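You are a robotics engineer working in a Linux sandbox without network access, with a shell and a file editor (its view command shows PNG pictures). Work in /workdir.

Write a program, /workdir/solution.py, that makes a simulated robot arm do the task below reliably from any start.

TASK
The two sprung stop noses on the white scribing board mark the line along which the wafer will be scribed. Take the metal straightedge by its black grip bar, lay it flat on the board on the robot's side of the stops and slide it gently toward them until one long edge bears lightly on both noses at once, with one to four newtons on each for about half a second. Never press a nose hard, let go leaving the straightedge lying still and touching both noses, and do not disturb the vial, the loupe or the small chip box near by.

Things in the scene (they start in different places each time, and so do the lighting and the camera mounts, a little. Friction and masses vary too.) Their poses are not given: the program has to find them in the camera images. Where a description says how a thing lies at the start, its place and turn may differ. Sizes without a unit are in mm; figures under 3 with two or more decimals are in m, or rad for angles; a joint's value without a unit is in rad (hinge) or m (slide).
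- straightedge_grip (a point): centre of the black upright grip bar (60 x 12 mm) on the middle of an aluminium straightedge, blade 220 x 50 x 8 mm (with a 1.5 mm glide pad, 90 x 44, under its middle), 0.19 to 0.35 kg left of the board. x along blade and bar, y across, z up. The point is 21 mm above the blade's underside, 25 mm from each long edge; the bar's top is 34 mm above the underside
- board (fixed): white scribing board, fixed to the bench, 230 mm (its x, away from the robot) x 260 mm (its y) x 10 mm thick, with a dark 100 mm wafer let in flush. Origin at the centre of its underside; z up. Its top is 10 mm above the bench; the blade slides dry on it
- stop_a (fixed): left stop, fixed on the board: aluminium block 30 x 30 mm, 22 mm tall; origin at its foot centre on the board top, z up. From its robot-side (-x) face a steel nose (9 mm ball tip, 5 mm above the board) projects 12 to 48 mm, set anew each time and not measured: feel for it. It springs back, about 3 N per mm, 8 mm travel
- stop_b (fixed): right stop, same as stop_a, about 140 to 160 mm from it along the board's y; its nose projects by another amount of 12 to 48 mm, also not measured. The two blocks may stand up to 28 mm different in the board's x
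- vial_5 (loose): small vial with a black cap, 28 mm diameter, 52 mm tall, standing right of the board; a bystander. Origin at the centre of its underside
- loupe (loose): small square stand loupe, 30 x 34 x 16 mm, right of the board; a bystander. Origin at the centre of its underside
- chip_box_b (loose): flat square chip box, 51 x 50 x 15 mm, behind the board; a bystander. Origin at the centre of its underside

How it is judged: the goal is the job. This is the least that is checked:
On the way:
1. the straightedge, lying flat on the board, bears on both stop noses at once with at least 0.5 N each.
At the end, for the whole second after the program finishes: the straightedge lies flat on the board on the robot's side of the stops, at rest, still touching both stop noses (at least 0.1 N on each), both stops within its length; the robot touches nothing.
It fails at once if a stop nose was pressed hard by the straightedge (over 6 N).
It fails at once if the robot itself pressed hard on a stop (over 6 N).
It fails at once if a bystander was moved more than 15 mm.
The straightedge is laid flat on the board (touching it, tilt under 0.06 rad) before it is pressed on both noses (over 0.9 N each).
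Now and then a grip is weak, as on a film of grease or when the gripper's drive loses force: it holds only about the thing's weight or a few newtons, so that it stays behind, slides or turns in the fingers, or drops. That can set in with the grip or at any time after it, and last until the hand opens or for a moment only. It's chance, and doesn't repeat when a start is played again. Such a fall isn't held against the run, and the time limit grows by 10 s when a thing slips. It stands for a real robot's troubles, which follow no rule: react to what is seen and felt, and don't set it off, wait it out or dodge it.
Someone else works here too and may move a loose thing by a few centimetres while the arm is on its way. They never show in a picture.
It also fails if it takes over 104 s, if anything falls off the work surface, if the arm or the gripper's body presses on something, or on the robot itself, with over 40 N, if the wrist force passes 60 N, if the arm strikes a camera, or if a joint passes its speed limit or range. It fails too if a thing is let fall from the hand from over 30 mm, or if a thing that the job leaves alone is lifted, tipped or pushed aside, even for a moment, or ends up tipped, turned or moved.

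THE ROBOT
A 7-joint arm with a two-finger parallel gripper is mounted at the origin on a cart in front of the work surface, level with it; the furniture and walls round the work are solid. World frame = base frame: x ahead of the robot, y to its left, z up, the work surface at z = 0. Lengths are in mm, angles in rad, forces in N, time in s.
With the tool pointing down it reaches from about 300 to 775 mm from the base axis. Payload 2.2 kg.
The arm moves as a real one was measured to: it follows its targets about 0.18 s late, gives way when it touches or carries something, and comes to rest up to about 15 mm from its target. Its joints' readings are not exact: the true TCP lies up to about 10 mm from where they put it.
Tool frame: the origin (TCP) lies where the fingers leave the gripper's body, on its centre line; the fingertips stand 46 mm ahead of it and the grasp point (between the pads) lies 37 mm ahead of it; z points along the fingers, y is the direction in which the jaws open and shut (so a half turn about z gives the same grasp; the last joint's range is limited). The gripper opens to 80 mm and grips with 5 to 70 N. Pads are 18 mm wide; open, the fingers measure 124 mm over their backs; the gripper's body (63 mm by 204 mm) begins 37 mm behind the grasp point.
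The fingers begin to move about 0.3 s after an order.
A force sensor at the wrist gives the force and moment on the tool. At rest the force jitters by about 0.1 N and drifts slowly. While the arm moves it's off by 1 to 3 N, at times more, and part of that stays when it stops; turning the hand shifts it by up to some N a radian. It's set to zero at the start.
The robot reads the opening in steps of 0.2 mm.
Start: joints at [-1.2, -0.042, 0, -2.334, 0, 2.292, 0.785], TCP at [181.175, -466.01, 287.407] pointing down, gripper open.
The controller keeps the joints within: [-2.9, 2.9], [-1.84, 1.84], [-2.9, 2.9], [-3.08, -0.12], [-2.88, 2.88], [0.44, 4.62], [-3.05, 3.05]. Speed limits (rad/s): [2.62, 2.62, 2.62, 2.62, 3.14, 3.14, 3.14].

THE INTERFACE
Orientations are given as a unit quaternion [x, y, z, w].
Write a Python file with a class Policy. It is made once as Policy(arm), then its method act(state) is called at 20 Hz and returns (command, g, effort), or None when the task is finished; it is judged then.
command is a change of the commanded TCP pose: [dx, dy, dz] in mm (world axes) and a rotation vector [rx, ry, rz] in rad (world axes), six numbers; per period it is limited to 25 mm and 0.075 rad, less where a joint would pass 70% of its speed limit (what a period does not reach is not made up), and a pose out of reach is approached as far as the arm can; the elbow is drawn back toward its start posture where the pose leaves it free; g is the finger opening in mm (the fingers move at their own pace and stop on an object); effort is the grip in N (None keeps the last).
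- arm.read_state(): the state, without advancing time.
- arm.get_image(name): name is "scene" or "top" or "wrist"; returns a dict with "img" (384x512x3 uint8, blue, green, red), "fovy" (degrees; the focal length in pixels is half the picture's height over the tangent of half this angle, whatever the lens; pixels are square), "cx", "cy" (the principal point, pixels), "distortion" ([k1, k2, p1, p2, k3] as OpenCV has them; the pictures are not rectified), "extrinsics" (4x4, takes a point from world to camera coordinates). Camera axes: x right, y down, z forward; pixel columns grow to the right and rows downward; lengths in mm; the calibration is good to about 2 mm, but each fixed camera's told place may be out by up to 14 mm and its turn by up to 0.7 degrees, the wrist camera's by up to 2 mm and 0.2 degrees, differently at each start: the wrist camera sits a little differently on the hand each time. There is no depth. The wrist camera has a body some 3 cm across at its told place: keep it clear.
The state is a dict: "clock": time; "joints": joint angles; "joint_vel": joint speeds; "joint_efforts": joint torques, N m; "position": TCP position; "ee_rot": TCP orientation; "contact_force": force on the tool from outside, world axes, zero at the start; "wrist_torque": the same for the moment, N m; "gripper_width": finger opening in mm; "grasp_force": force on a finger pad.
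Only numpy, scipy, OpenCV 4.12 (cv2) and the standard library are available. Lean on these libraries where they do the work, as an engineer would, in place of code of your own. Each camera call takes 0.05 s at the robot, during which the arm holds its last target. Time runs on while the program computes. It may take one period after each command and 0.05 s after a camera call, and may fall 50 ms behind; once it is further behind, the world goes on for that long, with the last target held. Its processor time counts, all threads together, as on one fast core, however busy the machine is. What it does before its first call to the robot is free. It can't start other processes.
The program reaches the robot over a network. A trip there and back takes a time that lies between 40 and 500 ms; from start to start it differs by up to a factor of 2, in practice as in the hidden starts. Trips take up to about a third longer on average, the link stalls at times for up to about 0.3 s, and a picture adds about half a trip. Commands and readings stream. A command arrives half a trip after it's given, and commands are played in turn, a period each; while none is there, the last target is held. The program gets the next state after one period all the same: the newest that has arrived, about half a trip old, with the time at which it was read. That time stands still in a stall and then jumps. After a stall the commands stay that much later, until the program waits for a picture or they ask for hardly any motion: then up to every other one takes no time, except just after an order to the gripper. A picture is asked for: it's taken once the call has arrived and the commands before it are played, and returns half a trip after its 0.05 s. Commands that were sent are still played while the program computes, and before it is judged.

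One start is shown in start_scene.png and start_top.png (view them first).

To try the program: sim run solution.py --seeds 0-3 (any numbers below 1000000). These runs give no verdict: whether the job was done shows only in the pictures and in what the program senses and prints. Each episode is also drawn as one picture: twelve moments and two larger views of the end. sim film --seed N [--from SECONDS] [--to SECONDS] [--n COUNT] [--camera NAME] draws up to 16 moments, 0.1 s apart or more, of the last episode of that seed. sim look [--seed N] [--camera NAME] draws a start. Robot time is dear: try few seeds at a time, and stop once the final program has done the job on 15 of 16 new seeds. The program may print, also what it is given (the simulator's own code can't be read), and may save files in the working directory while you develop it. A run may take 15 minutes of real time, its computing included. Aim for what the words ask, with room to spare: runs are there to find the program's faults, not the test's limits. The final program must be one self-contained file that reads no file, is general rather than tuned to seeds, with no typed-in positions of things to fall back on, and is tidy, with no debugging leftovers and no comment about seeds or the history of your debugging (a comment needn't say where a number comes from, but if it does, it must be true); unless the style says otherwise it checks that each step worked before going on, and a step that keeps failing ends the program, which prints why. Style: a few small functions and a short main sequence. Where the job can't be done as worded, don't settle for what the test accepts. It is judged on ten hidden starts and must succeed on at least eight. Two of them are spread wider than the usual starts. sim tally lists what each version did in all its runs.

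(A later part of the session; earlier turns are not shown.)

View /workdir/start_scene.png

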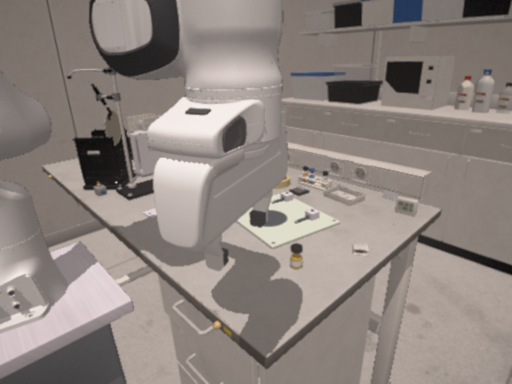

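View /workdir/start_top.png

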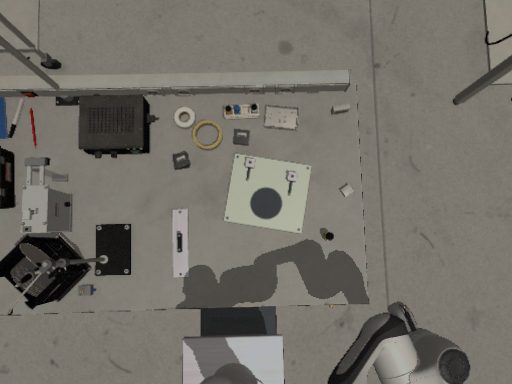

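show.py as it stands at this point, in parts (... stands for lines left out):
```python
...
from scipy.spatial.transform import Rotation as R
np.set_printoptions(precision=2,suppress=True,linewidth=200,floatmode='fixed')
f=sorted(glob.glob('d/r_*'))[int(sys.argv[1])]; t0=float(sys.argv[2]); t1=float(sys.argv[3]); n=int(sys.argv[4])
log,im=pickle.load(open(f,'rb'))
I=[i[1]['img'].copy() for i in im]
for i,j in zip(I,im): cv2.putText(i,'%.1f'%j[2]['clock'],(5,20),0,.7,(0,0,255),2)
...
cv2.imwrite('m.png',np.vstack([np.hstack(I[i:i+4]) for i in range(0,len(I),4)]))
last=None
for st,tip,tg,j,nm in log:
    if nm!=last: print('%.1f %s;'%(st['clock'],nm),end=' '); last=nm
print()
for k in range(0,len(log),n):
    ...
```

```bash
cd /workdir; python3 - <<'E'
s=open('solution.py').read()
see=s[s.index('# ---------------------------------------------------------------- seeing'):s.index('# ---------------------------------------------------------------- moving')]
see=see.replace('''RULE_MARKS = [BLADE, discs([-100, 100], 4, BLADE_TOP, True), discs([-22, 22], 3.75, BAR_TOP, False)]
''','''RULE_MARKS = [BLADE, discs([-100, 100], 4, BLADE_TOP, True), discs([-22, 22], 3.75, BAR_TOP, False)]
FRONT_SCREW = [discs([22], 3.75, BAR_TOP, False)]
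''').replace('''def placed(''','''def offset_from(pose, other):
    """One pose as seen in the frame of another."""
    return np.r_[turn(-pose[3]).apply(other[:3] - pose[:3]), other[3] - pose[3]]


def placed(''').replace('''def sure(match, least, what):
''','''def sure(match, least, what):
    """The pose from a (score, pose) match, provided that the score is good enough."""
''').replace('"""One pose as seen in the frame of another."""','"""The second pose as seen in the frame of the first."""')
head='''"""Lay a straightedge on the scribing board and slide it lightly against two sprung noses.

The cameras find the things; touch finds the board and the noses. The arm's joints stick too
much for fine pushing, so for the slide the arm stands still and one slowly closing jaw pushes
the grip bar. The blade is then free to swivel and share the load between the noses. The load
is taken off slowly, so that friction keeps the blade against the springs.

Units are mm, rad, N and s. The pose of a thing is [x, y, z, yaw]; "rule" is the straightedge.
"""
from collections import deque

import cv2
import numpy as np
from scipy.ndimage import map_coordinates
from scipy.optimize import minimize
from scipy.spatial.transform import Rotation

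DT = 0.05
UP = np.array([0.0, 0.0, 1.0])
FINGERTIP = 46.0        # ahead of the TCP
REACH = 740.0           # farthest place to look from

BOARD_TOP = 10.0
NOSE_HEIGHT = BOARD_TOP + 5.0
STOP_TOP = BOARD_TOP + 22.0
STOP_HALF_WIDTH = 15.0
BALL_RADIUS = 4.5
BLADE_TOP = 9.5         # above what the straightedge lies on
BAR_TOP = 35.5
BLADE_HALF_WIDTH = 25.0
BAR_WIDTH = 12.0
RULE_WEIGHT = 2.65      # middle of its range

GRIP_HEIGHT = BLADE_TOP + 7.0   # of the fingertips
GRIP_FORCE = 30.0
PUSH_EFFORT = 6.0
JAWS_PICK = 44.0
JAWS_WIDE = 76.0
LAY_GAP = 11.0          # between blade and noses when it is laid down
PUSH_LEAD = 15.0        # the hand stands this far past the bar's goal, to leave the jaw travel
PRESS_FORCE = 4.2       # on both noses together
TRIES = 4


class Failed(Exception):
    """A step did not work."""


'''
rest='''# ---------------------------------------------------------------- moving and feeling

def heading(rot):
    return rot.as_euler("xyz")[2]


class Robot:
    """Moves the point between the fingertips, hand down. Motions are generators of commands."""

    def __init__(self, arm):
        self.arm = arm
        self.forces = deque(maxlen=20)
        self.sense(arm.read_state())
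        self.target, self.target_rot = self.tip, self.rot
        self.jaws, self.effort = self.width, GRIP_FORCE
        self.carrying = False

    def sense(self, state):
        self.clock, self.width = state["clock"], state["gripper_width"]
        self.pads = 2 * state["grasp_force"]    # the reading is the mean of the two pads
        self.rot = Rotation.from_quat(state["ee_rot"])
        self.tip = state["position"] + self.rot.apply(FINGERTIP * UP)
        self.forces.append(state["contact_force"])

    def upward_force(self, periods):
        return np.mean(list(self.forces)[-periods:], axis=0)[2]

    def look(self, camera="wrist"):
        return View(self.arm.get_image(camera))

    def step(self, shift=(0, 0, 0), twist=(0, 0, 0)):
        """The command that shifts the fingertips' target and turns the hand about it."""
        if self.carrying and self.width < BAR_WIDTH - 4:
            raise Failed("the straightedge slipped out of the fingers")
        rot = Rotation.from_rotvec(twist) * self.target_rot
        swing = self.target_rot.apply(FINGERTIP * UP) - rot.apply(FINGERTIP * UP)
        self.target, self.target_rot = self.target + shift, rot
        return np.r_[shift + swing, twist]

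    def wait(self, seconds, until=lambda: False):
        end = self.clock + seconds
        while self.clock < end and not until():
            yield self.step()

    def rest(self):
        """Wait until the commands under way are played and the arm stands still."""
        start, trail = self.clock, deque(maxlen=5)
        while self.clock < start + 3:
            trail.append((self.clock, self.tip))
            then, where = trail[0]
            if then > start + 0.5 and np.linalg.norm(self.tip - where) < 4 * (self.clock - then):
                return
            yield self.step()

    def travel(self, shift, spin=0.0, speed=220):
        seconds = 0.4 + max(np.linalg.norm(shift) / speed, abs(spin) / 1.0)
        progress = (1 - np.cos(np.linspace(0, np.pi, 1 + round(seconds / DT)))) / 2
        for share in np.diff(progress):
            yield self.step(share * shift, share * spin * UP)

    def move(self, tip, yaw, speed=220):
        yield from self.travel(tip - self.target, yaw - heading(self.target_rot), speed)
        yield from self.rest()

    def errors(self, tip, yaw):
        wanted = Rotation.from_euler("xyz", [np.pi, 0, yaw])
        return tip - self.tip, (wanted * self.rot.inv()).as_rotvec()

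    def steer(self, tip, yaw, sink=None):
        """One period of trimming away the arm's sag; with a sinking speed, only sideways."""
        shift, twist = self.errors(tip, yaw)
        velocity = np.clip(0.9 * shift, -12, 12)
        if sink:
            velocity[2] = -sink
        return self.step(DT * velocity, DT * 0.9 * twist)

    def settle(self, tip, yaw, tolerance, seconds):
        for _ in range(round(seconds / DT)):
            shift, twist = self.errors(tip, yaw)
            if np.linalg.norm(shift) < tolerance and np.linalg.norm(twist) < 0.012 * tolerance:
                return
            yield self.steer(tip, yaw)

    def descend(self, tip, yaw, speed):
        """Go down to a point. If the hand meets something, ease off and return True."""
        free = self.upward_force(8)
        for _ in range(round(((self.tip[2] - tip[2] + 20) / speed + 1) / DT)):
            if self.upward_force(3) > free + 5:
                yield from self.travel((self.tip[2] + 2 - self.target[2]) * UP)
                return True
            if self.tip[2] < tip[2]:
                break
            yield self.steer(tip, yaw, sink=speed)
        return False

    def open(self, width):
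        self.jaws, self.carrying = width, False
        yield from self.wait(2.5, until=lambda: abs(self.width - width) < 2)


# ---------------------------------------------------------------- the job

def survey(robot):
    """Rough poses of the board and the straightedge, from anywhere within the arm's reach."""
    view = robot.look("top")
    area = np.array([540.0, 0, 0, 0]), (330, 540)
    board = sure(view.search(BOARD, *area, 0.7, 3), 0.45, "the board")
    rule = sure(view.search(RULE, *area, 0.9, 3), 0.45, "the straightedge")
    return board, rule


def look_from(robot, tip, yaw):
    tip[:2] *= min(1, REACH / np.linalg.norm(tip[:2]))
    yield from robot.move(tip, yaw)
    return robot.look()


def find_goal(robot, board):
    """Pose of the straightedge when it touches both noses, its y pointing away from them."""
    yaw = board[3] + np.pi / 2
    view = yield from look_from(robot, at(board, [55, 0, 200]), yaw)
    board = sure(view.search(BOARD, board, (180, 190), 0.1, 3), 0.4, "the board from close by")
    board = view.refine(BOARD, board)[1]
    balls = []
    for side in (-1, 1):
        around = np.r_[at(board, [70, 75 * side, 0]), board[3]]
        stop = sure(view.search(STOP, around, (45, 28), 0, 1), 0.6, "a stop")
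        close = yield from look_from(robot, at(stop, [-20, -55, 110]), yaw)
        stop = sure(close.search(STOP, stop, (16, 16), 0, 0.5), 0.6, "a stop from close by")
        balls.append(sure(find_ball(close, stop), 0.35, "a nose"))
    span = balls[1] - balls[0]
    line = np.r_[np.mean(balls, axis=0), np.arctan2(span[1], span[0])]
    return np.r_[at(line, [0, BALL_RADIUS + BLADE_HALF_WIDTH, BOARD_TOP]), line[3]]


def find_rule(robot, guess, viewpoint, margin, yaw_span):
    """Pose of the straightedge, seen from a viewpoint given in the frame of the guess."""
    view = yield from look_from(robot, at(guess, viewpoint), guess[3])
    rough = view.search(RULE_MARKS, guess, (115 + margin, 60 + margin), yaw_span, 2)[1]
    return sure(view.refine(RULE_MARKS, rough), 0.25, "the straightedge from close by")


def straddle(robot, rule):
    """Lower the open fingers to either side of the grip bar."""
    yield from robot.move(at(rule, [0, 0, BAR_TOP + 18]), rule[3])
    yield from robot.settle(at(rule, [0, 0, BAR_TOP + 12]), rule[3], 5, 2)
    if (yield from robot.descend(at(rule, [0, 0, GRIP_HEIGHT + 8]), rule[3], 20)):
        raise Failed("the fingers met something on the way down")
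    yield from robot.settle(at(rule, [0, 0, GRIP_HEIGHT]), rule[3], 1.5, 2)
    sure(robot.look().search(FRONT_SCREW, rule, (32, 32), 0, 0.5), 0.5, "the grip bar between the fingers")


def grip(robot):
    robot.jaws, robot.effort = 0, GRIP_FORCE
    yield from robot.wait(2.5, until=lambda: robot.pads > GRIP_FORCE or robot.width < BAR_WIDTH + 1)
    yield from robot.wait(0.3)
    if abs(robot.width - BAR_WIDTH) > 3:
        raise Failed(f"the jaws closed to {robot.width:.0f} mm, not on the grip bar")
    robot.carrying = True


def lay(robot, goal):
    """Carry the straightedge over and set it down on the board, short of the noses."""
    yield from robot.travel(60 * UP, speed=70)
    yield from robot.move(at(goal, [0, LAY_GAP + 8, GRIP_HEIGHT + 45]), goal[3], speed=140)
    yield from robot.settle(at(goal, [0, LAY_GAP, GRIP_HEIGHT + 32]), goal[3], 4, 2)
    if not (yield from robot.descend(at(goal, [0, LAY_GAP, BLADE_TOP - 6]), goal[3], 12)):
        raise Failed("did not feel the board")


def press(robot, goal):
    """Push the bar with the rear jaw until the noses bear the wanted load; return that load.

    The load is the pad's force less the blade's friction, which is measured while the blade
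    still slides freely and grows as the pad bears down on the bar.
    """
    ahead = turn(goal[3]).apply([0, -1, 0])
    unloaded = robot.upward_force(8)
    friction, touched, load = 0.4, None, 0
    while load < PRESS_FORCE - 0.4 and robot.jaws > BAR_WIDTH + 2:
        pad = robot.tip @ ahead - robot.width / 2
        weight = max(RULE_WEIGHT + robot.upward_force(5) - unloaded, 1)
        if robot.pads < 0.2:
            touched = None
        elif touched is None:
            touched = pad
        elif 1 < pad - touched < 3:
            friction += 0.2 * (min(robot.pads / weight, 0.65) - friction)
        load = robot.pads - friction * weight
        robot.jaws -= 2 * DT * (4 if touched is None else np.clip(0.5 * (PRESS_FORCE - load), 0.4, 2))
        yield robot.step()
    yield from robot.wait(1.5)
    return robot.pads - friction * (RULE_WEIGHT + robot.upward_force(8) - unloaded)


def slide(robot, goal):
    """Slide the straightedge onto the noses, hold it there, and let go gently."""
    yield from robot.open(JAWS_WIDE)
    yield from robot.settle(at(goal, [0, -PUSH_LEAD, GRIP_HEIGHT]), goal[3], 2, 5)
    yield from robot.rest()
    robot.effort = PUSH_EFFORT
    load = yield from press(robot, goal)
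    while robot.pads > 0 and robot.jaws < JAWS_WIDE:
        robot.jaws += 2 * DT * np.clip(0.5 * robot.pads, 0.6, 2)
        yield robot.step()
    if load < PRESS_FORCE / 2:
        raise Failed(f"did not feel the noses ({load:.1f} N)")
    print(f"Pressed on the noses with {load:.1f} N in all.")


def withdraw(robot):
    yield from robot.open(JAWS_WIDE if robot.width > BAR_WIDTH else JAWS_PICK)
    yield from robot.travel(50 * UP, speed=80)


def within(goal, rule, along, across, yaw):
    return (np.abs(offset_from(goal, rule))[[0, 1, 3]] < [along, across, yaw]).all()


def main(robot):
    board, rule = survey(robot)
    goal = yield from find_goal(robot, board)
    for _ in range(TRIES):
        try:
            robot.jaws = JAWS_PICK
            rule = yield from find_rule(robot, rule, [15, -20, 180], 80, 0.6)
            rule = yield from find_rule(robot, rule, [15, 0, 90], 40, 0.3)
            yield from straddle(robot, rule)
            if not within(goal, rule, 10, 25, 0.2):
                yield from grip(robot)
                yield from lay(robot, goal)
                rule = goal
            yield from slide(robot, goal)
            yield from withdraw(robot)
            rule = yield from find_rule(robot, goal, [15, 0, 100], 20, 0.15)
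            if not within(goal, rule, 18, 4, 0.05):
                raise Failed("the straightedge does not lie against the noses")
            print("The straightedge lies against both noses.")
            return
        except Failed as why:
            print(f"At {robot.clock:.0f} s: {why}.")
            if robot.carrying:
                rule = np.r_[robot.tip[:2], (rule[2] + goal[2]) / 2, heading(robot.rot)]
            yield from withdraw(robot)
    raise Failed(f"no success in {TRIES} tries")


class Policy:
    def __init__(self, arm):
        cv2.setNumThreads(1)
        self.robot = Robot(arm)
        self.commands = main(self.robot)

    def act(self, state):
        self.robot.sense(state)
        try:
            return next(self.commands), self.robot.jaws, self.robot.effort
        except StopIteration:
            return None
        except Failed as why:
            print(f"Giving up: {why}.")
            return None
'''
see=see.replace('BALL_RADIUS - 15 - length','BALL_RADIUS - STOP_HALF_WIDTH - length')
rest=rest.replace('''    sure(robot.look().search(FRONT_SCREW, rule, (32, 32), 0, 0.5), 0.5, "the grip bar between the fingers")
''','''    screw = np.r_[at(rule, [SCREW_PLACE, 0, 0]), rule[3]]
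    sure(robot.look().search(SCREW, screw, (10, 10), 0, 0.5), 0.55, "the grip bar between the fingers")
''')
see=see.replace('FRONT_SCREW = [discs([22]','SCREW = [discs([0]').replace('discs([-22, 22], 3.75','discs([-SCREW_PLACE, SCREW_PLACE], 3.75')
head=head.replace('RULE_WEIGHT =','SCREW_PLACE = 22.0      # of the bright screws along the bar, from its middle\nRULE_WEIGHT =')
open('solution.py','w').write(head+see+rest)
E
cat > wrap.txt <<'E'

import pickle, time as _t
np.set_printoptions(precision=3,suppress=True,linewidth=200)
_P=Policy; _sure=sure; _S=[]; _press=press; _slide=slide; _within=within
def sure(m,l,w): _S.append((w,round(float(m[0]),2),m[1])); return _sure(m,l,w)
def within(g,r,*a): print('offset',offset_from(g,r)); return _within(g,r,*a)
def press(robot,goal):
    robot.look(); r=yield from _press(robot,goal); robot.look(); return r
def slide(robot,goal):
    yield from _slide(robot,goal); yield from robot.wait(.5); robot.look()
class Policy(_P):
    def __init__(s,arm):
        s.log=[]; s.im=[]; s.st=arm.read_state()
        class A:
            def read_state(_): return arm.read_state()
            def get_image(_,n):
                i=arm.get_image(n); s.im.append((n,i,dict(s.st))); return i
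        super().__init__(A())
    def act(s,st):
        s.st=st
        try: r=super().act(st)
        except Exception:
            import traceback; print(traceback.format_exc()); r=None
        g=s.commands; names=[]
        while g is not None and getattr(g,'gi_frame',None):
            names.append(g.gi_code.co_name); L=g.gi_frame.f_locals
            if 'friction' in L: names[-1]+=' mu%.2f L%.2f'%(L['friction'],L['load']); s.mu=L['friction']
            g=g.gi_yieldfrom
        s.log.append((dict(st),s.robot.tip,s.robot.target,s.robot.jaws,'/'.join(names[1:])))
        if r is None:
            print('scores',[x[1] for x in _S],'mu %.2f'%getattr(s,'mu',0),'jaws min %.1f'%min([l[3] for l in s.log if 'press' in l[4]]+[99]),'pad max %.1f'%max([2*l[0]['grasp_force'] for l in s.log if 'press' in l[4]]+[0]))
            pickle.dump((s.log,s.im,_S),open('d/r_%d.pkl'%int(_t.time()*1000),'wb'))
        return r
E
sed -i "s/^log,im=pickle.load(open(f,'rb'))/log,im=pickle.load(open(f,'rb'))[:2]/; s/if nm!=last: print('%.1f %s;'%(st\['clock'\],nm),end=' '); last=nm/if nm.split()[:1]!=last: print('%.1f %s;'%(st['clock'],nm),end=' '); last=nm.split()[:1]/" show.py
cat solution.py wrap.txt > dev.py; sim run dev.py --seeds 20;  python3 show.py -1 29 100 8
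```

View /workdir/m.png

```text
seed 20: ran (81.51 s, 1.82 s of it while the program computed)
  peaks (forces smoothed over 0.04 s; joint_speed as a share of its limit): {'wrist_N': 11.25, 'joint_speed': 0.52}; upsets: ['straightedge was moved 26 mm at 10.3 s']
  printed:
    offset [333.205 -74.376  -9.138  -1.536]
    At 22 s: the straightedge slipped out of the fingers.
    offset [332.247 -74.25   -9.157  -1.533]
    Pressed on the noses with 3.9 N in all.
    offset [-2.036 -3.27   3.34   0.022]
    The straightedge lies against both noses.
    scores [0.85, 0.77, 0.75, 0.92, 0.84, 0.73, 0.9, 0.86, 0.73, 0.73, 0.68, 0.95, 0.73, 0.69, 0.95, 0.52] mu 0.58 jaws min 18.0 pad max 9.1
seed 20 drawn, picture: /workdir/pics/film_8_20.png
1 run
0.0 find_goal/look_from/move/travel; 4.2 find_goal/look_from/move/rest; 5.0 find_goal/look_from/move/travel; 6.3 find_goal/look_from/move/rest; 7.1 find_goal/look_from/move/travel; 8.5 find_goal/look_from/move/rest; 9.2 find_rule/look_from/move/travel; 11.3 find_rule/look_from/move/rest; 12.0 find_rule/look_from/move/travel; 13.4 find_rule/look_from/move/rest; 14.2 straddle/move/travel; 15.2 straddle/move/rest; 16.0 straddle/descend; 17.8 straddle/settle; 19.5 grip/wait; 20.9 lay/travel; 22.0 withdraw/open/wait; 22.9 withdraw/travel; 23.9 find_rule/look_from/move/travel; 24.6 find_rule/look_from/move/rest; 25.4 find_rule/look_from/move/travel; 26.9 find_rule/look_from/move/rest; 27.6 straddle/move/travel; 28.6 straddle/move/rest; 29.4 straddle/settle; 30.2 straddle/descend; 32.0 straddle/settle; 32.8 grip/wait; 34.3 lay/travel; 35.5 lay/move/travel; 38.4 lay/move/rest; 39.2 lay/settle; 41.2 lay/descend; 45.0 lay/descend/travel; 45.4 slide/slide/open/wait; 46.6 slide/slide/settle; 49.0 slide/slide/rest; 49.7 slide/slide/press/press mu0.40 L-1.05; 66.8 slide/slide; 75.6 slide/wait; 76.1 withdraw/open/wait; 77.3 withdraw/travel; 78.3 find_rule/look_from/move/travel; 78.9 find_rule/look_from/move/rest; 79.7 ; 
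29.02 [522.27 216.82  51.46] [-0.22  4.66  2.51] [-1.15 -1.53  0.18] 44.00 44.0 0.00 [-0.83  0.11 25.38] straddle/move/rest
29.42 [522.43 216.91  51.50] [-0.42  4.99  2.16] [-1.13 -1.29  0.08] 44.00 44.0 0.00 [-0.82  0.02 25.38] straddle/settle
29.82 [522.46 216.93  51.51] [-0.59  6.61  0.88] [-1.12 -1.32  0.05] 44.00 44.0 0.00 [-0.81  0.00 25.39] straddle/settle
30.22 [522.12 218.15  51.56] [-0.34  6.82 -1.29] [-1.15 -1.41  0.10] 44.00 44.0 0.00 [-0.59 -0.04 25.29] straddle/descend
30.62 [521.77 219.38  51.02] [ 0.06  6.52 -8.75] [-1.15 -1.34  0.05] 44.00 44.0 0.00 [-0.29 -0.10 25.06] straddle/descend
31.02 [520.42 219.56  42.84] [ 1.75  7.04 -8.58] [-1.06 -1.53  0.01] 44.00 44.0 0.00 [-0.13 -0.06 24.76] straddle/descend
31.42 [519.02 219.53  35.02] [ 4.03  7.77 -8.75] [-1.08 -1.47 -0.14] 44.00 44.0 0.00 [-0.06 -0.02 24.43] straddle/descend
31.82 [517.65 219.24  27.29] [ 6.78  8.81 -9.02] [-1.10 -1.19  0.18] 44.00 44.0 0.00 [-0.03  0.00 24.21] straddle/descend
32.22 [518.40 219.76  19.71] [ 7.54  9.02 -4.82] [-1.17 -1.37  0.01] 44.00 44.0 0.00 [-0.02  0.02 24.09] straddle/settle
32.62 [520.29 220.60  15.99] [ 6.61  8.63 -1.08] [-1.09 -1.25 -0.16] 44.00 44.0 0.00 [-0.00  0.00 24.01] straddle/settle
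33.31 [521.76 221.36  16.33] [ 5.33  7.96 -1.29] [-1.25 -1.25 -0.13] 0.00 44.0 0.00 [ 0.04 -0.23 23.97] grip/wait
33.71 [521.70 221.38  16.27] [ 5.38  7.94 -1.23] [-1.21 -1.38 -0.18] 0.00 33.2 0.00 [ 0.05 -0.22 23.96] grip/wait
34.11 [521.70 221.69  16.34] [ 5.38  7.63 -1.30] [-1.69 -1.69  0.92] 0.00 11.9 59.96 [ 0.07 -0.24 23.93] grip/wait
34.51 [521.71 221.68  16.35] [5.38 7.64 6.82] [-2.08 -2.30  1.66] 0.00 11.9 59.96 [ 0.07 -0.24 23.93] lay/travel
34.91 [522.15 221.91  16.63] [ 4.93  7.41 34.03] [-2.20 -2.31  0.07] 0.00 11.9 59.94 [ 0.09 -0.33 23.90] lay/travel
35.31 [527.65 224.19  35.58] [-0.56  5.13 37.36] [-1.46 -2.02 -3.64] 0.00 11.9 59.94 [ 0.24 -1.31 23.90] lay/travel
35.71 [531.19 225.62  60.61] [-4.65 -2.72 14.36] [-1.33 -1.17 -3.31] 0.00 11.9 59.94 [ 0.24 -1.48 23.89] lay/move/travel
36.11 [529.60 223.72  61.17] [ -6.06 -36.26  13.40] [-1.09 -1.34 -3.45] 0.00 11.9 59.94 [ 0.16 -1.06 24.51] lay/move/travel
36.51 [526.94 185.99  60.37] [ -8.49 -58.77  13.54] [-1.18 -0.89 -3.86] 0.00 11.9 59.94 [ 0.61  0.80 39.04] lay/move/travel
36.91 [521.98 124.11  60.45] [ -9.78 -70.81  12.64] [-1.33 -1.84 -3.09] 0.00 11.9 59.94 [ 2.37  0.93 65.08] lay/move/travel
37.31 [514.94  48.83  60.20] [ -8.98 -69.44  12.07] [-0.52 -1.44 -3.07] 0.00 11.9 59.94 [ 3.44  0.07 97.47] lay/move/travel
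37.71 [507.29 -25.06  60.07] [ -6.42 -55.79  11.53] [ 0.33 -2.79 -3.91] 0.00 11.9 59.94 [  3.84  -1.16 129.84] lay/move/travel
38.11 [500.37 -83.77  59.99] [ -2.51 -32.53  11.22] [ 0.26 -2.29 -2.90] 0.00 11.9 59.94 [  3.26  -2.08 156.17] lay/move/travel
38.51 [ 494.04 -115.34   59.97] [ 3.29 -7.37 11.17] [ 0.81 -2.49 -2.94] 0.00 11.9 59.94 [  2.81  -2.54 171.63] lay/move/rest
38.91 [ 493.15 -119.14   59.99] [ 4.17 -3.57 11.14] [ 0.45 -2.78 -3.51] 0.00 11.9 59.94 [  2.69  -2.65 175.07] lay/move/rest
39.31 [ 492.97 -119.79   59.95] [ 6.53 -3.22 10.85] [ 0.28 -2.62 -3.48] 0.00 11.9 59.94 [  2.71  -2.62 175.40] lay/settle
39.71 [ 492.96 -120.22   59.80] [11.00 -3.06 10.39] [ 0.23 -2.83 -3.54] 0.00 11.9 59.94 [  2.84  -2.22 175.86] lay/settle
40.11 [ 495.97 -120.05   60.74] [11.80 -3.61  8.69] [ 0.36 -2.51 -3.54] 0.00 11.9 59.94 [  1.88  -1.31 176.46] lay/settle
40.51 [ 498.83 -120.49   61.92] [11.63 -3.47  6.32] [ 0.47 -2.79 -3.42] 0.00 11.9 59.94 [  1.05  -0.54 176.92] lay/settle
40.91 [ 500.54 -120.89   62.65] [11.83 -3.21  4.06] [ 0.31 -2.63 -3.40] 0.00 11.9 59.94 [  0.60  -0.01 177.25] lay/settle
41.31 [ 501.72 -121.19   62.57] [12.07 -2.92  0.90] [ 0.10 -2.72 -3.31] 0.00 11.9 59.94 [  0.38   0.32 177.48] lay/descend
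41.71 [ 502.97 -121.48   59.40] [11.79 -2.54 -0.74] [ 0.37 -2.49 -3.40] 0.00 11.9 59.94 [  0.29   0.47 177.64] lay/descend
42.11 [ 503.90 -121.40   54.31] [11.46 -2.49 -0.45] [ 0.42 -2.77 -3.34] 0.00 11.9 59.94 [  0.21   0.31 177.58] lay/descend
42.51 [ 504.57 -121.28   49.64] [11.10 -2.53 -0.57] [ 0.34 -2.72 -3.33] 0.00 11.9 59.94 [  0.11   0.15 177.46] lay/descend
42.91 [ 504.90 -121.21   44.89] [10.90 -2.56 -0.62] [ 0.42 -2.65 -3.26] 0.00 11.9 59.94 [  0.06   0.05 177.37] lay/descend
43.31 [ 505.10 -121.14   40.20] [10.75 -2.63 -0.73] [ 0.35 -2.74 -3.16] 0.00 11.9 59.94 [  0.02  -0.01 177.32] lay/descend
43.71 [ 505.17 -121.03   35.45] [10.69 -2.75 -0.78] [ 0.29 -2.75 -3.26] 0.00 11.9 59.94 [  0.00  -0.05 177.30] lay/descend
44.11 [ 505.24 -121.04   30.74] [10.60 -2.76 -0.87] [ 0.51 -2.87 -3.22] 0.00 11.9 59.94 [ -0.02  -0.06 177.29] lay/descend
44.51 [ 505.43 -121.03   27.01] [10.37 -2.80 -1.94] [ 0.04 -2.66 -2.44] 0.00 11.9 59.94 [ -0.07  -0.03 177.28] lay/descend
44.91 [ 505.56 -120.95   26.86] [10.11 -2.92 -6.59] [-1.41 -2.24  0.47] 0.00 11.9 59.95 [ -0.12   0.03 177.21] lay/descend
45.31 [ 505.64 -120.89   26.69] [10.03 -2.98  1.89] [-2.93 -1.69  3.68] 0.00 11.9 59.96 [ -0.16   0.07 177.16] lay/descend/travel
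45.71 [ 505.86 -121.02   26.82] [ 9.81 -2.85  2.01] [-2.95 -1.74  3.80] 76.00 11.9 59.95 [ -0.20   0.08 177.07] slide/slide/open/wait
46.11 [ 508.17 -121.73   28.14] [ 7.50 -2.14  0.70] [-0.40 -2.49  0.68] 76.00 31.6 0.00 [ -0.62   0.25 177.26] slide/slide/open/wait
46.51 [ 508.46 -121.87   28.32] [ 7.21 -2.00  0.52] [ 0.22 -2.65 -0.10] 76.00 71.7 0.00 [ -0.68   0.27 177.28] slide/slide/open/wait
46.91 [ 508.68 -121.75   28.42] [11.78  0.02 -0.37] [ 0.25 -2.78 -0.08] 76.00 76.0 0.00 [ -0.71   0.29 177.30] slide/slide/settle
47.31 [ 513.04 -119.72   29.73] [12.22 -0.29 -2.82] [ 0.24 -2.98  0.08] 76.00 76.0 0.00 [ -1.25   0.51 177.73] slide/slide/settle
47.71 [ 518.36 -118.43   28.08] [11.64 -0.50 -2.16] [ 0.17 -2.86 -0.01] 76.00 76.0 0.00 [ -1.58   0.63 178.05] slide/slide/settle
48.11 [ 523.49 -117.76   26.59] [ 9.84 -0.39 -1.04] [ 0.28 -2.73  0.06] 76.00 76.0 0.00 [ -1.57   0.61 178.23] slide/slide/settle
48.51 [ 526.96 -117.26   26.21] [ 8.19 -0.33 -0.73] [ 0.21 -2.88 -0.03] 76.00 76.0 0.00 [ -1.01   0.35 178.33] slide/slide/settle
48.91 [ 528.80 -116.95   25.97] [ 7.26 -0.21 -0.47] [ 0.29 -2.79 -0.09] 76.00 76.0 0.00 [ -0.58   0.15 178.32] slide/slide/settle
49.31 [ 529.76 -116.71   25.92] [ 6.30 -0.45 -0.41] [ 0.14 -2.91 -0.18] 76.00 76.0 0.00 [ -0.36   0.05 178.30] slide/slide/rest
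49.71 [ 529.81 -116.75   25.85] [ 6.25 -0.41 -0.35] [ 0.27 -2.82 -0.12] 75.60 76.0 0.00 [ -0.34   0.05 178.29] slide/slide/press/press mu0.40 L-1.05
50.40 [ 529.81 -116.74   25.84] [ 6.25 -0.42 -0.34] [ 0.27 -2.83 -0.12] 72.40 76.0 0.00 [ -0.34   0.05 178.29] slide/slide/press/press mu0.40 L-1.04
50.80 [ 529.85 -116.76   25.89] [ 6.21 -0.40 -0.39] [ 0.27 -2.83 -0.11] 69.20 73.5 0.00 [ -0.36   0.05 178.29] slide/slide/press/press mu0.40 L-1.08
51.20 [ 529.82 -116.73   25.86] [ 6.24 -0.43 -0.36] [ 0.25 -2.84 -0.06] 66.00 70.3 0.00 [ -0.34   0.05 178.29] slide/slide/press/press mu0.40 L-1.09
51.60 [ 529.83 -116.76   25.88] [ 6.23 -0.40 -0.38] [ 0.28 -2.84 -0.11] 62.80 67.1 0.00 [ -0.35   0.05 178.29] slide/slide/press/press mu0.40 L-1.06
52.00 [ 529.83 -116.74   25.88] [ 6.23 -0.42 -0.38] [ 0.26 -2.85 -0.09] 59.60 63.9 0.00 [ -0.35   0.05 178.29] slide/slide/press/press mu0.40 L-1.04
52.40 [ 529.69 -116.81   25.82] [ 6.37 -0.35 -0.32] [ 0.25 -2.86 -0.07] 56.60 60.7 0.28 [ -0.28   0.03 178.27] slide/slide/press/press mu0.40 L-0.80
52.80 [ 528.18 -117.26   25.25] [7.88 0.10 0.25] [-1.12 -2.73  0.87] 55.05 57.5 2.11 [  0.30  -0.17 178.17] slide/slide/press/press mu0.40 L0.57
53.20 [ 527.89 -117.50   25.18] [8.17 0.33 0.33] [-1.97 -2.69  1.47] 53.62 55.6 2.35 [  0.41  -0.19 178.13] slide/slide/press/press mu0.40 L0.65
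53.60 [ 527.82 -117.69   25.15] [8.24 0.53 0.35] [-1.93 -2.72  1.39] 52.14 54.0 2.38 [  0.43  -0.18 178.10] slide/slide/press/press mu0.50 L0.30
54.00 [ 527.79 -117.80   25.18] [8.27 0.64 0.32] [-2.12 -2.77  1.63] 50.54 52.7 2.53 [  0.44  -0.18 178.08] slide/slide/press/press mu0.56 L0.04
54.39 [ 527.75 -117.86   25.14] [8.30 0.70 0.36] [-2.10 -2.85  1.71] 48.94 51.1 2.59 [  0.45  -0.17 178.07] slide/slide/press/press mu0.57 L-0.01
54.80 [ 527.70 -117.99   25.13] [8.36 0.83 0.38] [-2.25 -2.89  1.78] 47.34 49.5 2.59 [  0.46  -0.17 178.06] slide/slide/press/press mu0.58 L-0.03
55.20 [ 527.70 -118.02   25.14] [8.36 0.86 0.36] [-2.22 -2.92  1.81] 45.74 47.9 2.61 [  0.46  -0.16 178.05] slide/slide/press/press mu0.58 L-0.01
55.60 [ 527.68 -118.09   25.13] [8.38 0.92 0.37] [-2.17 -3.02  1.84] 44.14 46.3 2.62 [  0.47  -0.16 178.05] slide/slide/press/press mu0.58 L-0.03
56.00 [ 527.67 -118.13   25.13] [8.39 0.96 0.37] [-2.22 -3.03  1.81] 42.54 44.7 2.62 [  0.47  -0.16 178.03] slide/slide/press/press mu0.58 L0.02
56.40 [ 527.66 -118.16   25.13] [8.40 1.00 0.38] [-2.17 -3.05  1.87] 40.94 43.1 2.60 [  0.47  -0.16 178.03] slide/slide/press/press mu0.58 L-0.07
56.80 [ 527.65 -118.15   25.12] [8.41 0.99 0.38] [-2.19 -3.03  1.83] 39.34 41.4 2.63 [  0.47  -0.16 178.03] slide/slide/press/press mu0.58 L-0.04
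57.20 [ 527.65 -118.23   25.14] [8.41 1.07 0.36] [-2.26 -3.03  1.85] 37.74 39.8 2.60 [  0.47  -0.15 178.02] slide/slide/press/press mu0.58 L-0.04
57.60 [ 527.63 -118.20   25.12] [8.42 1.04 0.38] [-2.20 -3.04  1.82] 36.14 38.2 2.66 [  0.47  -0.15 178.02] slide/slide/press/press mu0.58 L0.01
58.00 [ 527.62 -118.22   25.11] [8.43 1.06 0.39] [-2.21 -3.10  1.88] 34.54 36.6 2.60 [  0.48  -0.15 178.02] slide/slide/press/press mu0.58 L-0.07
58.40 [ 527.63 -118.27   25.13] [8.42 1.11 0.37] [-2.28 -3.10  1.87] 32.94 35.0 2.65 [  0.47  -0.15 178.02] slide/slide/press/press mu0.58 L-0.02
58.80 [ 527.66 -118.22   25.15] [8.40 1.05 0.36] [-2.26 -3.16  1.83] 31.34 33.4 2.60 [  0.47  -0.15 178.03] slide/slide/press/press mu0.58 L-0.03
59.20 [ 527.59 -118.38   25.13] [8.47 1.22 0.38] [-2.48 -3.11  1.93] 29.74 31.8 2.69 [  0.49  -0.15 178.00] slide/slide/press/press mu0.58 L0.05
59.60 [ 527.46 -118.62   25.10] [8.60 1.46 0.40] [-2.57 -3.28  1.82] 28.16 30.2 2.93 [  0.52  -0.14 177.96] slide/slide/press/press mu0.58 L0.25
60.00 [ 527.14 -118.77   25.00] [8.92 1.61 0.51] [-2.71 -3.27  2.16] 26.61 28.6 3.35 [  0.65  -0.17 177.93] slide/slide/press/press mu0.58 L0.45
60.40 [ 526.45 -119.01   24.73] [9.61 1.85 0.78] [-3.63 -3.26  2.73] 25.28 27.3 4.19 [  0.91  -0.26 177.88] slide/slide/press/press mu0.58 L1.00
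60.80 [ 525.86 -119.16   24.51] [10.20  2.00  1.00] [-4.27 -3.36  3.28] 24.13 25.9 5.03 [  1.15  -0.34 177.84] slide/slide/press/press mu0.58 L1.48
61.20 [ 525.39 -119.32   24.36] [10.66  2.16  1.14] [-5.02 -3.38  3.79] 23.12 24.5 5.57 [  1.33  -0.40 177.81] slide/slide/press/press mu0.58 L1.77
61.60 [ 524.95 -119.48   24.20] [11.11  2.32  1.30] [-5.46 -3.36  3.99] 22.27 23.6 6.17 [  1.50  -0.45 177.77] slide/slide/press/press mu0.58 L2.23
62.00 [ 524.58 -119.56   24.08] [11.48  2.40  1.42] [-6.08 -3.43  4.51] 21.53 22.7 6.80 [  1.65  -0.51 177.75] slide/slide/press/press mu0.58 L2.54
62.40 [ 524.25 -119.73   23.97] [11.81  2.57  1.53] [-6.30 -3.37  4.58] 20.89 21.8 6.97 [  1.78  -0.54 177.71] slide/slide/press/press mu0.58 L2.74
62.80 [ 524.02 -119.81   23.89] [12.04  2.65  1.62] [-6.81 -3.42  4.95] 20.33 21.3 7.35 [  1.87  -0.57 177.69] slide/slide/press/press mu0.58 L2.89
63.20 [ 523.80 -119.91   23.82] [12.25  2.75  1.68] [-7.01 -3.36  5.03] 19.84 20.6 7.46 [  1.95  -0.60 177.66] slide/slide/press/press mu0.58 L2.95
63.60 [ 523.56 -119.94   23.72] [12.50  2.78  1.78] [-7.27 -3.36  5.30] 19.43 20.2 7.92 [  2.05  -0.63 177.66] slide/slide/press/press mu0.58 L3.25
64.00 [ 523.36 -120.03   23.66] [12.70  2.87  1.84] [-7.53 -3.35  5.33] 19.04 19.7 7.45 [  2.13  -0.65 177.64] slide/slide/press/press mu0.58 L2.78
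64.40 [ 523.21 -120.12   23.60] [12.85  2.96  1.91] [-7.79 -3.41  5.55] 18.69 19.2 7.96 [  2.18  -0.67 177.63] slide/slide/press/press mu0.58 L3.22
64.80 [ 523.05 -120.17   23.57] [13.00  3.01  1.94] [-8.02 -3.27  5.66] 18.36 19.0 8.03 [  2.24  -0.69 177.61] slide/slide/press/press mu0.58 L3.22
65.20 [ 522.92 -120.19   23.51] [13.13  3.03  1.99] [-8.09 -3.39  5.79] 18.04 18.5 8.27 [  2.30  -0.71 177.61] slide/slide/press/press mu0.58 L3.37
65.60 [ 522.80 -120.28   23.49] [13.25  3.12  2.01] [-8.22 -3.39  5.83] 17.96 18.3 8.91 [  2.34  -0.72 177.59] slide/slide/press/press mu0.58 L3.81/wait
66.00 [ 522.69 -120.27   23.45] [13.37  3.11  2.05] [-8.46 -3.43  6.03] 17.96 18.1 9.07 [  2.38  -0.74 177.58] slide/slide/press/press mu0.58 L3.81/wait
66.39 [ 522.68 -120.27   23.43] [13.37  3.11  2.08] [-8.59 -3.48  6.23] 17.96 18.1 9.06 [  2.39  -0.74 177.59] slide/slide/press/press mu0.58 L3.81/wait
66.80 [ 522.68 -120.29   23.43] [13.37  3.13  2.07] [-8.57 -3.44  6.23] 17.96 18.1 9.06 [  2.39  -0.74 177.58] slide/slide/press/press mu0.58 L3.81/wait
67.49 [ 522.68 -120.31   23.44] [13.38  3.15  2.07] [-8.57 -3.39  6.26] 19.56 18.1 9.06 [  2.39  -0.74 177.58] slide/slide
67.89 [ 522.87 -120.15   23.50] [13.19  2.98  2.00] [-4.98 -3.80  2.77] 21.02 19.0 2.75 [  2.36  -0.73 177.62] slide/slide
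68.29 [ 523.42 -119.79   23.78] [12.64  2.63  1.73] [-1.50 -4.09 -1.24] 21.89 20.6 1.97 [  2.29  -0.69 177.70] slide/slide
68.69 [ 523.77 -119.52   23.94] [12.28  2.35  1.56] [-1.28 -4.00 -1.16] 22.64 21.8 1.80 [  2.24  -0.67 177.77] slide/slide
69.08 [ 524.12 -119.28   24.10] [11.94  2.12  1.40] [-1.30 -3.80 -1.20] 23.32 22.4 1.59 [  2.19  -0.65 177.82] slide/slide
69.49 [ 524.41 -119.11   24.24] [11.65  1.94  1.26] [-1.10 -3.69 -1.03] 23.95 23.1 1.50 [  2.15  -0.63 177.87] slide/slide
69.89 [ 524.71 -118.96   24.40] [11.34  1.80  1.11] [-0.94 -3.56 -0.97] 24.52 23.8 1.37 [  2.11  -0.61 177.91] slide/slide
70.29 [ 524.97 -118.84   24.53] [11.09  1.68  0.98] [-0.89 -3.47 -0.96] 25.04 24.3 1.24 [  2.07  -0.59 177.94] slide/slide
70.69 [ 525.19 -118.73   24.63] [10.87  1.56  0.88] [-0.80 -3.44 -0.90] 25.53 25.0 1.13 [  2.04  -0.58 177.97] slide/slide
71.09 [ 525.42 -118.62   24.75] [10.64  1.46  0.75] [-0.69 -3.41 -0.90] 26.01 25.4 1.03 [  2.00  -0.56 178.00] slide/slide
71.49 [ 525.59 -118.54   24.82] [10.46  1.38  0.68] [-0.62 -3.30 -0.77] 26.49 25.9 0.99 [  1.98  -0.55 178.02] slide/slide
71.89 [ 525.83 -118.44   24.95] [10.23  1.28  0.55] [-0.44 -3.31 -0.81] 26.97 26.3 0.83 [  1.94  -0.53 178.05] slide/slide
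72.29 [ 526.03 -118.38   25.06] [10.03  1.22  0.44] [-0.32 -3.31 -0.83] 27.45 26.8 0.74 [  1.91  -0.52 178.07] slide/slide
72.69 [ 526.24 -118.26   25.16] [9.82 1.09 0.34] [-0.19 -3.15 -0.73] 27.93 27.3 0.64 [  1.88  -0.50 178.10] slide/slide
73.09 [ 526.46 -118.18   25.26] [9.60 1.02 0.24] [-0.22 -3.12 -0.57] 28.41 27.7 0.54 [  1.85  -0.49 178.12] slide/slide
73.49 [ 526.67 -118.12   25.37] [9.39 0.96 0.13] [-0.09 -3.15 -0.58] 28.89 28.2 0.46 [  1.82  -0.47 178.15] slide/slide
73.89 [ 526.89 -118.02   25.50] [9.17 0.86 0.00] [-0.06 -3.07 -0.41] 29.37 28.6 0.35 [  1.78  -0.46 178.16] slide/slide
74.29 [ 527.10 -118.03   25.60] [ 8.96  0.87 -0.10] [ 0.04 -3.00 -0.36] 29.85 29.3 0.26 [  1.75  -0.44 178.18] slide/slide
74.69 [ 527.31 -117.97   25.73] [ 8.74  0.81 -0.22] [ 0.08 -2.89 -0.22] 30.33 29.8 0.14 [  1.71  -0.43 178.20] slide/slide
75.09 [ 527.55 -117.95   25.86] [ 8.51  0.79 -0.35] [ 0.21 -2.86 -0.17] 30.81 30.2 0.08 [  1.68  -0.41 178.21] slide/slide
75.49 [ 527.75 -117.92   25.98] [ 8.30  0.76 -0.48] [ 0.26 -2.87 -0.20] 31.29 30.7 0.00 [  1.64  -0.39 178.22] slide/slide
75.89 [ 527.79 -117.93   25.97] [ 8.27  0.76 -0.47] [ 0.37 -2.84 -0.13] 31.35 31.1 0.00 [  1.64  -0.39 178.22] slide/wait
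76.58 [ 527.81 -117.94   25.99] [ 8.25  0.78 -0.49] [ 0.31 -2.78 -0.10] 76.00 31.4 0.00 [  1.64  -0.39 178.22] withdraw/open/wait
76.98 [ 527.80 -117.92   25.99] [ 8.26  0.76 -0.48] [ 0.35 -2.77 -0.16] 76.00 41.4 0.00 [  1.64  -0.39 178.22] withdraw/open/wait
77.38 [ 527.82 -117.93   26.00] [8.24 0.76 0.73] [ 0.32 -2.78 -0.18] 76.00 75.3 0.00 [  1.63  -0.39 178.23] withdraw/travel
77.78 [ 528.44 -118.09   26.38] [ 7.62  0.93 24.12] [ 0.26 -2.75 -0.09] 76.00 76.0 0.00 [  1.53  -0.34 178.22] withdraw/travel
78.18 [ 534.88 -119.61   40.94] [ 1.17  2.45 33.34] [ 0.26 -2.68 -0.29] 76.00 76.0 0.00 [  0.23   0.30 178.22] withdraw/travel
78.58 [ 538.85 -120.56   68.00] [-14.36   9.88  24.57] [ 0.42 -2.75 -0.04] 76.00 76.0 0.00 [  0.01   0.49 178.19] find_rule/look_from/move/travel
78.98 [ 531.62 -115.51   81.71] [-18.69  11.31  27.93] [ 0.41 -2.81 -0.24] 76.00 76.0 0.00 [  0.42   0.32 178.77] find_rule/look_from/move/rest
79.38 [ 517.92 -108.42  104.98] [-5.00  4.22  4.66] [ 0.47 -3.20  0.25] 76.00 76.0 0.00 [  0.12   0.45 179.41] find_rule/look_from/move/rest
```

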